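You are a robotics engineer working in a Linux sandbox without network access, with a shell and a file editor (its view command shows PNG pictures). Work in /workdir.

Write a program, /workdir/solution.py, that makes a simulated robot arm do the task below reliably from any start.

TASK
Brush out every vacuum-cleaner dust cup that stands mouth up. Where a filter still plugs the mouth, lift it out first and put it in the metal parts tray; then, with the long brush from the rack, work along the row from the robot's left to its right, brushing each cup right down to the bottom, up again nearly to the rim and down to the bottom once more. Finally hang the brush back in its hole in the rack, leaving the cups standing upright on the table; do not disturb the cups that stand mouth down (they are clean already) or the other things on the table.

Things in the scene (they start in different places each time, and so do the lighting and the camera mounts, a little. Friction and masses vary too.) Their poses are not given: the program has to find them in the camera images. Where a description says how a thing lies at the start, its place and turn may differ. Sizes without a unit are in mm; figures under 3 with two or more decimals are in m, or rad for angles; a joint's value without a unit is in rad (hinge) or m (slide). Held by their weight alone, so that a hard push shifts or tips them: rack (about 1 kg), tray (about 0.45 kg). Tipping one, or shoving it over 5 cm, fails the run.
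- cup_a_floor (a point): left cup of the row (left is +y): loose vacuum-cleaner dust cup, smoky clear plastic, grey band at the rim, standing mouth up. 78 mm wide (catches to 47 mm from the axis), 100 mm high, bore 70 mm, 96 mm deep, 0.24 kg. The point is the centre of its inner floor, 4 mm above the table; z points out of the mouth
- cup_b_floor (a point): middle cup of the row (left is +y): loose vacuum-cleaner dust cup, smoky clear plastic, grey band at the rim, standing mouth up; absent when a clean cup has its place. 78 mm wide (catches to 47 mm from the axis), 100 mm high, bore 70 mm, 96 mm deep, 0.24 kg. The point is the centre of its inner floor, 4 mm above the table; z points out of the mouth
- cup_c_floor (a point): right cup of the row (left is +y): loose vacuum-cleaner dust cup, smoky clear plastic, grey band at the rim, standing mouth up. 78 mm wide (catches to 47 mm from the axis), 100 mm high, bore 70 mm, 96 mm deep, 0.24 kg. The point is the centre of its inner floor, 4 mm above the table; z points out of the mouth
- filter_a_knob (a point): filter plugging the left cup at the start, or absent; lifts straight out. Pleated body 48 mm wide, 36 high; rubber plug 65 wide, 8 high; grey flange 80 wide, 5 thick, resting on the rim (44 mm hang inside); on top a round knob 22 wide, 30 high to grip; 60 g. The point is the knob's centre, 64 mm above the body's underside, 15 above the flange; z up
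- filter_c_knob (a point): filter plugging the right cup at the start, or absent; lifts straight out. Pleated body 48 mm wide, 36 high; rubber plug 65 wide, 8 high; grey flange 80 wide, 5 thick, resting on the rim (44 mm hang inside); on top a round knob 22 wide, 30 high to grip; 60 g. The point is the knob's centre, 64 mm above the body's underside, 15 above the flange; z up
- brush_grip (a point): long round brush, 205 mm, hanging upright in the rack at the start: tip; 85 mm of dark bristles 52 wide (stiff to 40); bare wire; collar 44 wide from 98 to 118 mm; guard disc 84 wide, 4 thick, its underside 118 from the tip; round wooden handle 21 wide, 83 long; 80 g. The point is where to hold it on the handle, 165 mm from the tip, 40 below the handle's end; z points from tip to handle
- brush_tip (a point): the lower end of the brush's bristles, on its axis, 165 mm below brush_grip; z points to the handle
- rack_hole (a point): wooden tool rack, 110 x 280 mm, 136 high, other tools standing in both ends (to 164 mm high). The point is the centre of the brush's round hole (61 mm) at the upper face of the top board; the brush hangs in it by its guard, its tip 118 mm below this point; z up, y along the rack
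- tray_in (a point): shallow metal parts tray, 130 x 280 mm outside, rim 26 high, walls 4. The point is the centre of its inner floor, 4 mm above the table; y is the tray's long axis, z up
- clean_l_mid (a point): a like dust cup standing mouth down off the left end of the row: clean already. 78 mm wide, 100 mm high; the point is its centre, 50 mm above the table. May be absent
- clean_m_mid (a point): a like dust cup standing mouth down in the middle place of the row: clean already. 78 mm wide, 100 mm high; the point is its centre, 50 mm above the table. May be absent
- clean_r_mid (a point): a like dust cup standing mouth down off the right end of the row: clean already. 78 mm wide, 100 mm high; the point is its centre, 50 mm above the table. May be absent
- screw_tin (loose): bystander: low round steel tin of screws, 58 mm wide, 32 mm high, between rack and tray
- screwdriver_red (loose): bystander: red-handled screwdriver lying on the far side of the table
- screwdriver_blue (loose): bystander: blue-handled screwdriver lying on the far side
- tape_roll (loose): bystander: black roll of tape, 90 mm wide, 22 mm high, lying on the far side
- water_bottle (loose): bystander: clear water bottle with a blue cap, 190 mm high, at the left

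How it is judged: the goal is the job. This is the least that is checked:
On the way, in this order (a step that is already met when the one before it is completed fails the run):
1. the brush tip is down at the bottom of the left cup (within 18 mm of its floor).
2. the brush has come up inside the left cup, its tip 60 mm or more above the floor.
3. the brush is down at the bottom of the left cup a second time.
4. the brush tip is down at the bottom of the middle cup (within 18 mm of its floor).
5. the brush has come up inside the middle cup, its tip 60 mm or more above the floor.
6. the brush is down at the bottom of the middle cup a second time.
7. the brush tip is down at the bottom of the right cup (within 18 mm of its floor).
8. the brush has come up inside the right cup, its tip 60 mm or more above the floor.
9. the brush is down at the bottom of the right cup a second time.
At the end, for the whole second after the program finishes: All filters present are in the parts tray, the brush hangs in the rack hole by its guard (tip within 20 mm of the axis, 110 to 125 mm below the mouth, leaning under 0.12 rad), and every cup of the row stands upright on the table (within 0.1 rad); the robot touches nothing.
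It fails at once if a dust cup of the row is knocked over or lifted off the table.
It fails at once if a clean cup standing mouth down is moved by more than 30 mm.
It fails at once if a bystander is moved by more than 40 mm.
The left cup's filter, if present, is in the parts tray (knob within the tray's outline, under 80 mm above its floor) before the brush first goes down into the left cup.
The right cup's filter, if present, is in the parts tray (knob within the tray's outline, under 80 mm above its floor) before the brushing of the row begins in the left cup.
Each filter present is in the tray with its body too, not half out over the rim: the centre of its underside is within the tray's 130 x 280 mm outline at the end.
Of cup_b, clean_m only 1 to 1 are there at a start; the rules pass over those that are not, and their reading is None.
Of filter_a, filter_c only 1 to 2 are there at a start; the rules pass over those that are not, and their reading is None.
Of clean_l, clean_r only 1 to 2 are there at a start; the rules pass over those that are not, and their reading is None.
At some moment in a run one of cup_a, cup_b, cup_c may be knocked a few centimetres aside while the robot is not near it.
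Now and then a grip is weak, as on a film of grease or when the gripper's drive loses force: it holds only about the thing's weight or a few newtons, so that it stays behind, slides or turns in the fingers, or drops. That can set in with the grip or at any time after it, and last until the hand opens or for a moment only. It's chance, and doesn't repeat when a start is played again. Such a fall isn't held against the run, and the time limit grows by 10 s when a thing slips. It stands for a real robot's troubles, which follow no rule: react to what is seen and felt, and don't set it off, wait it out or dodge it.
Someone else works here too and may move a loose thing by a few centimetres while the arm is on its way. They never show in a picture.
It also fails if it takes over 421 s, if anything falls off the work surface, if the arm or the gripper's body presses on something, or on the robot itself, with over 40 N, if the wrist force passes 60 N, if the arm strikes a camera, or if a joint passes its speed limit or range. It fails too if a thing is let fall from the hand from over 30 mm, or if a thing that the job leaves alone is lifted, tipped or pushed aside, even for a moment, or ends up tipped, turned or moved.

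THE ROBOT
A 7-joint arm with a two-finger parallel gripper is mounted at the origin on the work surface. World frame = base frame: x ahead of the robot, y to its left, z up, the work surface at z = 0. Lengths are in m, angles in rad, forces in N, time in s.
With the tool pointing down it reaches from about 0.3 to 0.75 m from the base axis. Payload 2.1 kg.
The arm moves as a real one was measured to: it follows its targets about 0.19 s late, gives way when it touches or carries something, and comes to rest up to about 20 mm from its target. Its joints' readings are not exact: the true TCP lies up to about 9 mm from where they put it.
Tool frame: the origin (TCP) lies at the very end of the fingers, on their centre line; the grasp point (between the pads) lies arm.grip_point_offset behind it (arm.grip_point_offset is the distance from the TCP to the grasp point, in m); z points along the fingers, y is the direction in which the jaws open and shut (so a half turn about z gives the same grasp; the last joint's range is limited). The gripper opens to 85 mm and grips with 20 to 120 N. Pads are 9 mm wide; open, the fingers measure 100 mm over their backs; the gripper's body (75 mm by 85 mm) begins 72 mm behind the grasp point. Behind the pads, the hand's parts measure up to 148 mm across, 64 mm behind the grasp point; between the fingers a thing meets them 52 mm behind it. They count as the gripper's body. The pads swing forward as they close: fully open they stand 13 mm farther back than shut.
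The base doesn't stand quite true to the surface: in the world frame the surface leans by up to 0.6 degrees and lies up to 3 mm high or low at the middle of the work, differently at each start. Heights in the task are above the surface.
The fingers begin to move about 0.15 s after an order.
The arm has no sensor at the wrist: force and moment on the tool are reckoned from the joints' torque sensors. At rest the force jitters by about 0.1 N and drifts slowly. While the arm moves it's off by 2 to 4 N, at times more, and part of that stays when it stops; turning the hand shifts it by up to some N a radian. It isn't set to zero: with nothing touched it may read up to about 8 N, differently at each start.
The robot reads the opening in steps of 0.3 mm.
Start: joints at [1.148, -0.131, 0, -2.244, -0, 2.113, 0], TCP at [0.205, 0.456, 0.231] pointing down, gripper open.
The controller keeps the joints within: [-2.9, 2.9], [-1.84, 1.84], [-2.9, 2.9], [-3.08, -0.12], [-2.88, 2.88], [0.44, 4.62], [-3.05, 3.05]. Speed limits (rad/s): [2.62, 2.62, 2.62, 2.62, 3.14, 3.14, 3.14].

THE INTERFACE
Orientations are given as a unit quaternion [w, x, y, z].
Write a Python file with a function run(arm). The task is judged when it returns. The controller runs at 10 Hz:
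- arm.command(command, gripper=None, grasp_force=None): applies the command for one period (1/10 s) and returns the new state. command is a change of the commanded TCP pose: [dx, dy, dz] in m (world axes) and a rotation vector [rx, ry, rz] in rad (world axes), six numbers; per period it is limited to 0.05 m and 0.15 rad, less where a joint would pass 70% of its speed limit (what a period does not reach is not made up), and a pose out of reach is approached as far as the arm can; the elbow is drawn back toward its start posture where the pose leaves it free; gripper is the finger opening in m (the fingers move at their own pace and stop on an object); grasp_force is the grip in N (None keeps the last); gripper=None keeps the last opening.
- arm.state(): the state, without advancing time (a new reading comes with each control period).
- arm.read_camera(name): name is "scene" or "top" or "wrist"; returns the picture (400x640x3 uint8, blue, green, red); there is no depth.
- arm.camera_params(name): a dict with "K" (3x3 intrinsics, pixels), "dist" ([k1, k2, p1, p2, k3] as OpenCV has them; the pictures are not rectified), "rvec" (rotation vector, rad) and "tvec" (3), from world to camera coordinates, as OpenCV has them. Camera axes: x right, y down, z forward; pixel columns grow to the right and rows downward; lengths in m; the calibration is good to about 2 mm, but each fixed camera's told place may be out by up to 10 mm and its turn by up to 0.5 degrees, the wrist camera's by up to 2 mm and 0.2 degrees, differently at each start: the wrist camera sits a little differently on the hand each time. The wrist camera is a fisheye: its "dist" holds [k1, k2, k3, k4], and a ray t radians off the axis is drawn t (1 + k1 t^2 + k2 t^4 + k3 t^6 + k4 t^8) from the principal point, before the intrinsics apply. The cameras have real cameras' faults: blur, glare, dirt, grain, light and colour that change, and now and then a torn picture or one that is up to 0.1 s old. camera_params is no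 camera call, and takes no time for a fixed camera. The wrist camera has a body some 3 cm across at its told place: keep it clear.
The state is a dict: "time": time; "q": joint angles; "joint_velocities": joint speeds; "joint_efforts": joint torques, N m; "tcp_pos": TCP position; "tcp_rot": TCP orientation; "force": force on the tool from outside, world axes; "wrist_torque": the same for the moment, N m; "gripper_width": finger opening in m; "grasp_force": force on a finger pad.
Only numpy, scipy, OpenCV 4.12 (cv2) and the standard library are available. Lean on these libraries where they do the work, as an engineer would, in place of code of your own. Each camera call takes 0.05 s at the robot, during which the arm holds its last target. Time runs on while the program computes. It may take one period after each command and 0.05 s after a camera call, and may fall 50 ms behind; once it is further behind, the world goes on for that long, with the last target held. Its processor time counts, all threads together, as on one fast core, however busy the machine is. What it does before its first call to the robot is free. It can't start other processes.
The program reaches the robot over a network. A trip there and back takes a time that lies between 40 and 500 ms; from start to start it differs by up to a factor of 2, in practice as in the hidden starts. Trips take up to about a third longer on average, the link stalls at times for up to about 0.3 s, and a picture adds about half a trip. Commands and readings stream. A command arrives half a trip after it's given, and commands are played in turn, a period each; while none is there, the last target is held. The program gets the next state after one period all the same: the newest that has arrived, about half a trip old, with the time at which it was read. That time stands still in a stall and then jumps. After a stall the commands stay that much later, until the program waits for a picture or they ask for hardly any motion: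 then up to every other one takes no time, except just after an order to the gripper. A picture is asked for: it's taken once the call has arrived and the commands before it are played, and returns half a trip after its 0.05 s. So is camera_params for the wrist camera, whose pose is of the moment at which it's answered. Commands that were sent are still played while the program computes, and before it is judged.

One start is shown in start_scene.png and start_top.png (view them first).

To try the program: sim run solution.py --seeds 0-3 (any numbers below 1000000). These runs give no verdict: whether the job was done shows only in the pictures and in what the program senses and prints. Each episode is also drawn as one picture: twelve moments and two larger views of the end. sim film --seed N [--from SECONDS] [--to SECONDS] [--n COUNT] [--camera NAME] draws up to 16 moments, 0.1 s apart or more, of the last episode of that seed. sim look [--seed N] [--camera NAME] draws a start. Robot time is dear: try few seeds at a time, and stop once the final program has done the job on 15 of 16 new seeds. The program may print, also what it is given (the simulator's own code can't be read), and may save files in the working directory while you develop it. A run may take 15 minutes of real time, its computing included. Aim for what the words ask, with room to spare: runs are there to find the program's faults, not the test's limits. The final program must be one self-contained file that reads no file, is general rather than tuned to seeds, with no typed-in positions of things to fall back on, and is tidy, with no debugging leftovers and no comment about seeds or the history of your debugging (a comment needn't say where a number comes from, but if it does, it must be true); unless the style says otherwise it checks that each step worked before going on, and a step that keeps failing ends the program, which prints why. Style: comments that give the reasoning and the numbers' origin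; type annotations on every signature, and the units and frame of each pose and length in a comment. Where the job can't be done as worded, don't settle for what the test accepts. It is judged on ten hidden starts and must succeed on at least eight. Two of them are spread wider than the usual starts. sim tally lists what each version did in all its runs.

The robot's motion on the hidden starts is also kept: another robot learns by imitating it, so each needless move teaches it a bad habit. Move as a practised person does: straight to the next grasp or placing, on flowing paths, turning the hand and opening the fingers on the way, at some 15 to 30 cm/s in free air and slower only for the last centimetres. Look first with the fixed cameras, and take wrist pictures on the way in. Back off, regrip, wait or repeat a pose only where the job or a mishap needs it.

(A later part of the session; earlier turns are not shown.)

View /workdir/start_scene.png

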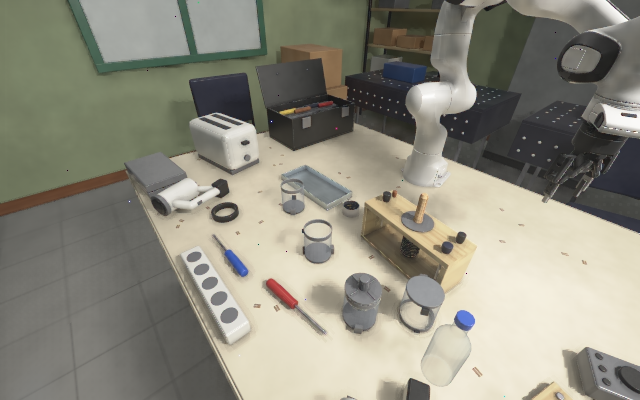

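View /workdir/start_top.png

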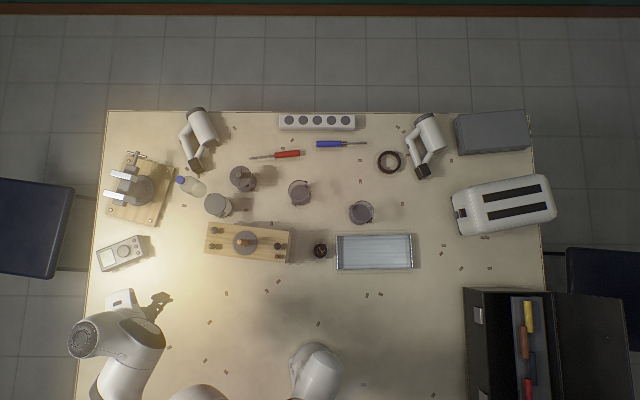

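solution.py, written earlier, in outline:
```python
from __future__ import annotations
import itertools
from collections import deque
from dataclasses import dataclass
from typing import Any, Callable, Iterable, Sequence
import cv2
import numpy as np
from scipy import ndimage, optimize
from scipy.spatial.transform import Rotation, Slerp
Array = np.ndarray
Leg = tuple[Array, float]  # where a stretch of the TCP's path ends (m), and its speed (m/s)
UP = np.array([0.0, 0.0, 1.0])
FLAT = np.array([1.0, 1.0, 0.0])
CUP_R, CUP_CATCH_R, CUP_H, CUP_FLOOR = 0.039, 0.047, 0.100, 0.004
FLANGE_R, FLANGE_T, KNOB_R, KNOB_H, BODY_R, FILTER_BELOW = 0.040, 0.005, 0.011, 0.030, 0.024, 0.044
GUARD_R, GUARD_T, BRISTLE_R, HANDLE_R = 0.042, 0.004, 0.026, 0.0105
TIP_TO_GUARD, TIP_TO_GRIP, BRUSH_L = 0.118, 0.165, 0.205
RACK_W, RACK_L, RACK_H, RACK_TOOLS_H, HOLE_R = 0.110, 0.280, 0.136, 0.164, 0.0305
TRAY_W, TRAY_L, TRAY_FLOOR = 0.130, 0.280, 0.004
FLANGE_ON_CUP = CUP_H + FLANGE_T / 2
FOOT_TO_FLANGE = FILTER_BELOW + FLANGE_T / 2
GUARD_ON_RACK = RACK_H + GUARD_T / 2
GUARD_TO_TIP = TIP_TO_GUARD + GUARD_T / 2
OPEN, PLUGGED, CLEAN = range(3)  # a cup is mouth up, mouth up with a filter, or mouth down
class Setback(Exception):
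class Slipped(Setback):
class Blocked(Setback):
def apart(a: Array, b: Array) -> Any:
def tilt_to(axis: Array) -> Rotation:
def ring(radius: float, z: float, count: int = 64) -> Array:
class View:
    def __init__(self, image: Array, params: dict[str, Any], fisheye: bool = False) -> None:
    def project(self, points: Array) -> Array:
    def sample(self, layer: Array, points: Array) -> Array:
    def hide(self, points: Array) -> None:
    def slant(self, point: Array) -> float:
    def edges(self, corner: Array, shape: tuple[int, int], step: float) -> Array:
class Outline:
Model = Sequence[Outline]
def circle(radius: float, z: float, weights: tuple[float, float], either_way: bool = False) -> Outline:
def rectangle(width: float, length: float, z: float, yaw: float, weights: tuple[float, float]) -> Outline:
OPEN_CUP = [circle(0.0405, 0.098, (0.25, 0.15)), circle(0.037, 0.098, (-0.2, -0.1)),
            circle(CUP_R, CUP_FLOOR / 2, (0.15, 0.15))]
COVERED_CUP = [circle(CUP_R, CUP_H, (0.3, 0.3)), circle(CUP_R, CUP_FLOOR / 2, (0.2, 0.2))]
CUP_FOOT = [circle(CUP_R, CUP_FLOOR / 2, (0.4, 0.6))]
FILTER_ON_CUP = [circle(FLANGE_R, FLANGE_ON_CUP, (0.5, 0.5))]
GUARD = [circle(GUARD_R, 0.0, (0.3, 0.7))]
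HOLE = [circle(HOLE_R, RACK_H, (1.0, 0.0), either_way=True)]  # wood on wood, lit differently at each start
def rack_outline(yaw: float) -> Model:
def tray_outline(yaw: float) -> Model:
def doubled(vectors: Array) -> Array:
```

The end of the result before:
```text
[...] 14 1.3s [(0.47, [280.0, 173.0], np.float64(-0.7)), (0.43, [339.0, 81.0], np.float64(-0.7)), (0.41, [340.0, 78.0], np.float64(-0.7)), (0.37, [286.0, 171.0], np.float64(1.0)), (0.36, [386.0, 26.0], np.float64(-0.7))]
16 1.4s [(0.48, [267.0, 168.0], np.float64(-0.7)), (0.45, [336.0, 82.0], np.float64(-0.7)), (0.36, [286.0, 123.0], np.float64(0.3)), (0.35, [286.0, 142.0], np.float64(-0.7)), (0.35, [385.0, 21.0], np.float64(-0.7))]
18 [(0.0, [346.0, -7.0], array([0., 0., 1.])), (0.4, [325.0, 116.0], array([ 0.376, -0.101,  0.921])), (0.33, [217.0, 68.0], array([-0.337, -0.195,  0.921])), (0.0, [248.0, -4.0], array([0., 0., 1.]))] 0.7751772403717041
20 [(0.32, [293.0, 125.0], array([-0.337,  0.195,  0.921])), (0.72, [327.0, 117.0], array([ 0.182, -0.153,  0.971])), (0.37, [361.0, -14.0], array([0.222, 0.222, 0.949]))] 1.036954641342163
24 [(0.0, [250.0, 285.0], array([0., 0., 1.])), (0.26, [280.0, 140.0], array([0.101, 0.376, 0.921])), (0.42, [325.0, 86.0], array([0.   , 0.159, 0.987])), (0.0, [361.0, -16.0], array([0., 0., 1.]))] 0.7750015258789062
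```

```bash
cd /workdir; cat > a.py <<'E'
from solution import *
import pickle
rows=[[],[],[]]
for s,u,v in[(9,285,119),(10,270,202),(12,342,200),(13,290,68),(14,313,147),(16,320,140)]:
    views=pickle.load(open(f'data/run{s}.pkl','rb'))[1];V=View(*views[-3][:3]);im=views[-3][0];im=(255*np.clip(im/np.percentile(im,98),0,1)).astype('u1')
    f=lambda a:cv2.resize(a[v-40:v+40,u-40:u+40],None,fx=4,fy=4,interpolation=cv2.INTER_CUBIC)
    rows[0].append(f(im))
    for c,g in((0,100),(1,300)):
        L=V.layers[...,c];t=np.median(L[60:200,380:460]);rows[c+1].append(cv2.cvtColor(f(np.clip((L-t)*g+200,0,255).astype('u1')),cv2.COLOR_GRAY2BGR))
cv2.imwrite('v.png',np.vstack([np.hstack(r) for r in rows]))
E
python3 a.py
```

View /workdir/v.png

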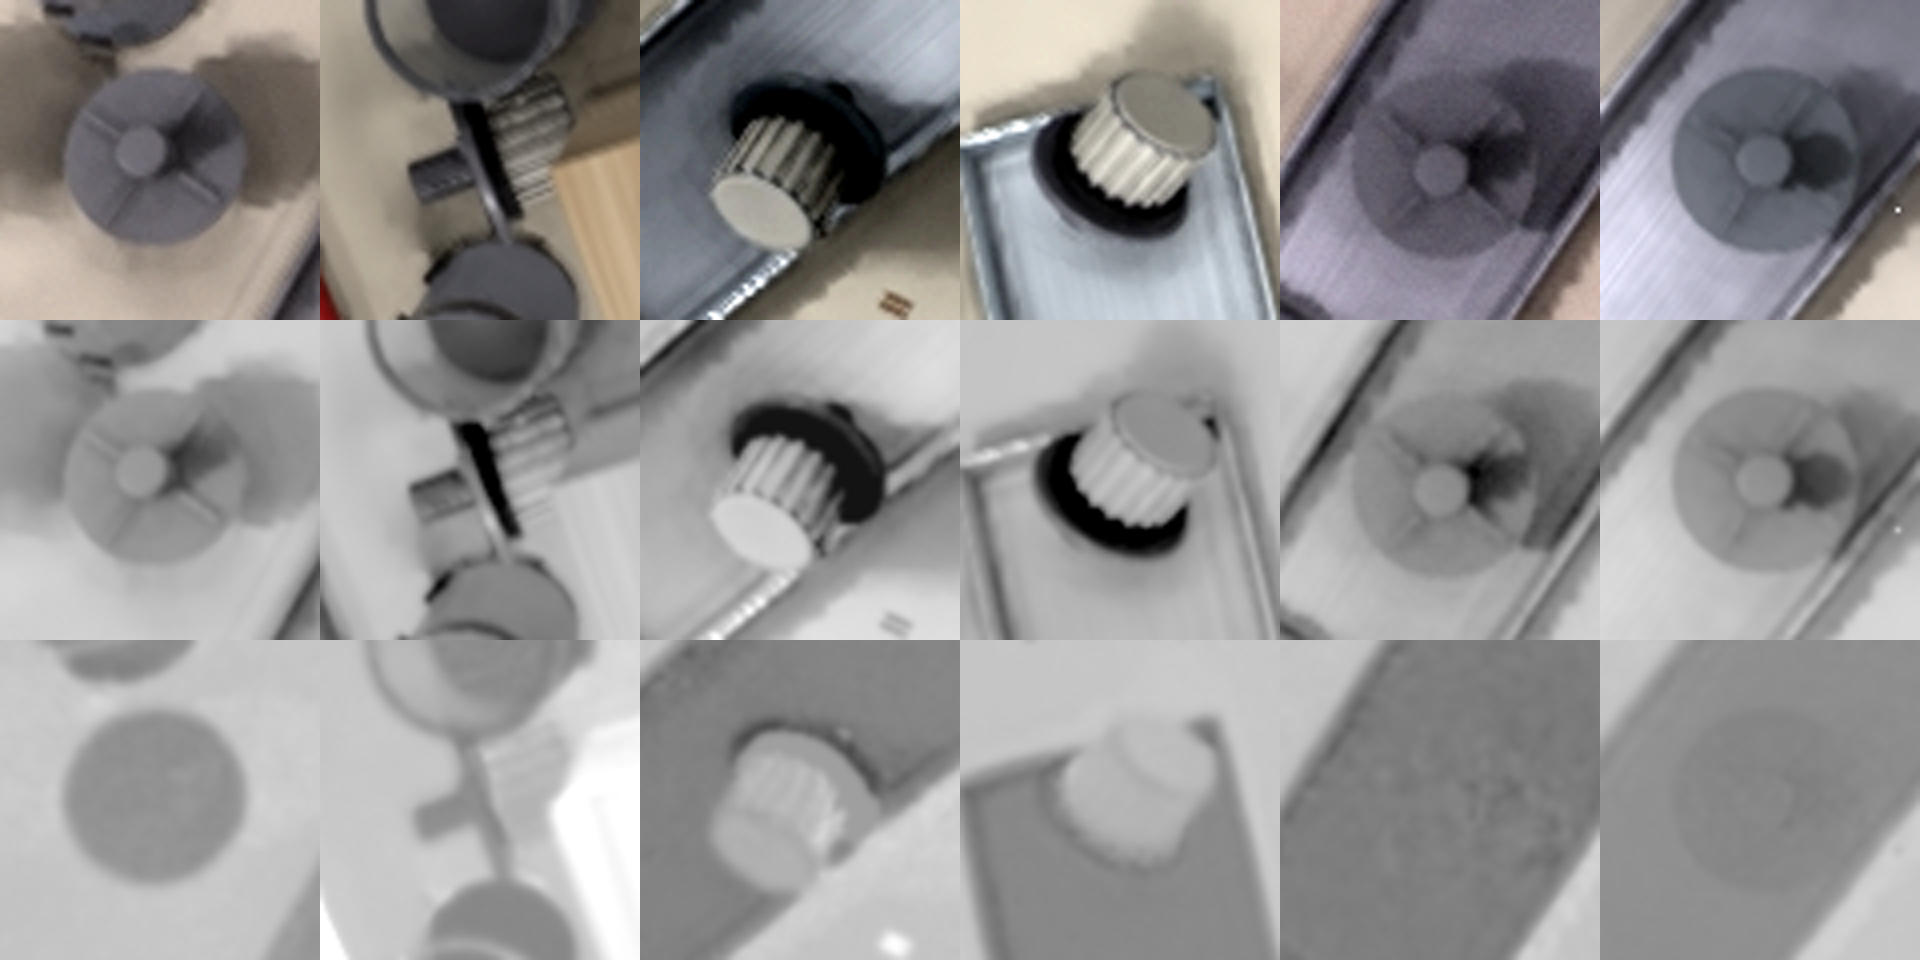

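```bash
cd /workdir; cat > t3.py <<'E'
import solution as S_
from solution import *
import sys
GREY,BLACK,PAPER=np.array([[-.55,-.17],[-1.7,-.08],[-.15,-.04]])
S_.FILTER_PARTS[:]=[(BODY_R,-FOOT_TO_FLANGE,-.0105,PAPER),(.0325,-.0105,-.0025,BLACK),(FLANGE_R,-.0025,-.002,GREY*[2.2,1]),(FLANGE_R,-.002,.0025,GREY),(KNOB_R+.001,.0025,KNOB_H,GREY*[1.7,1]),(KNOB_R,KNOB_H,KNOB_H+.0025,GREY)]
W=float(sys.argv[1])
def compare(self,painting):
    t=cv2.resize(painting,tuple(self.size.tolist()),interpolation=cv2.INTER_AREA);t=self._detail(cv2.GaussianBlur(t,(0,0),1.2))*np.float32([1,W])
    p=cv2.GaussianBlur(np.dstack(self.patches),(0,0),.9)*np.float32([1,W])
    m=(cv2.dilate(cv2.resize(np.abs(painting[...,0]),tuple(self.size.tolist()),interpolation=cv2.INTER_AREA),np.ones((5,5)))>0).astype('f4')
    t=t*m[...,None];e=cv2.matchTemplate((p**2).sum(2),m,cv2.TM_CCORR)
    match=2*cv2.matchTemplate(p,t,cv2.TM_CCORR)/(e+(t**2).sum())
    _,score,_,peak=cv2.minMaxLoc(match)
    here,*ahead=self.view.project(self.origin+0.01*np.array([[0,0,0],[1,0,0],[0,1,0]]))
    return score,self.origin+np.append(.01*np.linalg.solve(np.transpose(ahead-here),np.subtract(peak,self.play)),0)
import pickle,time
def V(v):
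    x=View(*v[:3])
    if v[2]:
        P,r,_=kinematics(v[3]['q']+JOINT_OFFSETS);x.hide(P+r.apply(list(itertools.product((-0.02, 0.1), (-0.075, 0.075), (-0.06, -0.1)))))
    return x
old=Sketch.compare
for s,u in[(9,(285,119)),(10,(270,202)),(12,(342,200)),(13,(290,68)),(14,(313,147)),(16,(320,140))]:
    Sketch.compare=old
    views=pickle.load(open(f'data/run{s}.pkl','rb'))[1];j=Job.__new__(Job);j.rack,j.tray,j.cups=survey(V(views[0]),V(views[1]));j.surface=0;j.in_tray=[]
    v=V(views[-3]);j._refresh_cups(v);Sketch.compare=compare
    tiles=v.eye*FLAT+0.12*np.array(list(itertools.product(range(-2,3),range(-2,3),[0])))
    S=sorted([j._sight_filter(v,t,.06,16)[0] for t in tiles if v.slant(t*FLAT)<.8],key=lambda s:-s.score)
    ok=lambda c:np.linalg.norm(v.project(c)-u)<12
    print(s,' '.join('%s%.2f(%.1f)'%('*'*int(ok(x.centre)),x.score,x.axis[2]) for x in S[:6]),'| ring',' '.join('%s%.2f'%('*'*int(ok(p)),a) for a,p in Search(v,v.eye*FLAT+.0465*UP,.25,.002).peaks([circle(.04,0,(.85,0),True),circle(.011,.03,(.55,0),True)],4,.03)))
E
for w in 0 1.5 3; do python3 t3.py $w; echo; done
```

```text
9 0.63(0.3) 0.55(0.3) 0.52(0.3) 0.51(0.3) 0.50(-0.7) 0.49(0.3) | ring *0.69 0.55 0.53 0.47
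10 *0.80(0.3) 0.76(-0.7) 0.71(-0.7) 0.55(-0.7) 0.51(0.3) 0.49(0.3) | ring 0.64 0.60 0.58 0.54
12 *0.75(-0.7) 0.61(0.3) 0.59(0.3) 0.57(0.3) 0.57(0.3) 0.55(0.3) | ring 0.64 *0.61 0.57 0.45
13 *0.88(-0.7) 0.70(-0.7) 0.55(0.3) 0.54(0.3) 0.53(-0.7) 0.53(0.3) | ring 0.63 0.61 0.59 *0.58
14 0.60(0.3) 0.58(0.3) 0.56(0.3) 0.56(0.3) 0.55(-0.7) 0.52(0.3) | ring *0.71 0.51 0.50 0.42
16 0.60(0.3) 0.57(0.3) 0.56(0.3) 0.56(0.3) 0.52(0.3) 0.52(0.3) | ring *0.79 0.60 0.59 0.46

9 0.59(0.3) 0.52(0.3) 0.51(0.3) 0.48(0.3) 0.47(0.3) 0.47(-0.7) | ring *0.69 0.55 0.53 0.47
10 *0.79(0.3) 0.74(-0.7) 0.70(-0.7) 0.46(0.3) 0.43(-0.7) 0.42(-0.7) | ring 0.64 0.60 0.58 0.54
12 *0.75(-0.7) 0.58(0.3) 0.56(0.3) 0.54(0.3) 0.49(0.3) 0.49(-0.7) | ring 0.64 *0.61 0.57 0.45
13 *0.88(-0.7) 0.69(-0.7) 0.53(0.3) 0.52(-0.7) 0.52(0.3) 0.50(0.3) | ring 0.63 0.61 0.59 *0.58
14 0.58(0.3) 0.55(0.3) 0.54(0.3) 0.52(0.3) 0.49(-0.7) 0.49(0.3) | ring *0.71 0.51 0.50 0.42
16 0.59(0.3) 0.56(0.3) 0.55(0.3) 0.54(0.3) 0.50(-0.7) 0.46(-0.7) | ring *0.79 0.60 0.59 0.46

9 *0.57(1.0) 0.51(0.3) 0.48(0.3) 0.46(0.3) 0.45(0.3) *0.45(1.0) | ring *0.69 0.55 0.53 0.47
10 *0.76(0.3) 0.71(-0.7) 0.66(-0.7) 0.44(0.3) 0.41(-0.7) 0.40(-0.7) | ring 0.64 0.60 0.58 0.54
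12 *0.73(-0.7) 0.54(0.3) 0.54(0.3) 0.51(0.3) 0.46(-0.7) 0.45(0.3) | ring 0.64 *0.61 0.57 0.45
13 *0.86(-0.7) 0.66(-0.7) 0.50(0.3) 0.48(-0.7) 0.46(0.3) 0.44(0.3) | ring 0.63 0.61 0.59 *0.58
14 0.53(0.3) 0.50(0.3) 0.49(0.3) 0.45(0.3) 0.43(-0.7) 0.42(0.3) | ring *0.71 0.51 0.50 0.42
16 0.55(0.3) 0.53(0.3) 0.52(0.3) 0.52(0.3) 0.45(-0.7) 0.45(-0.7) | ring *0.79 0.60 0.59 0.46
```

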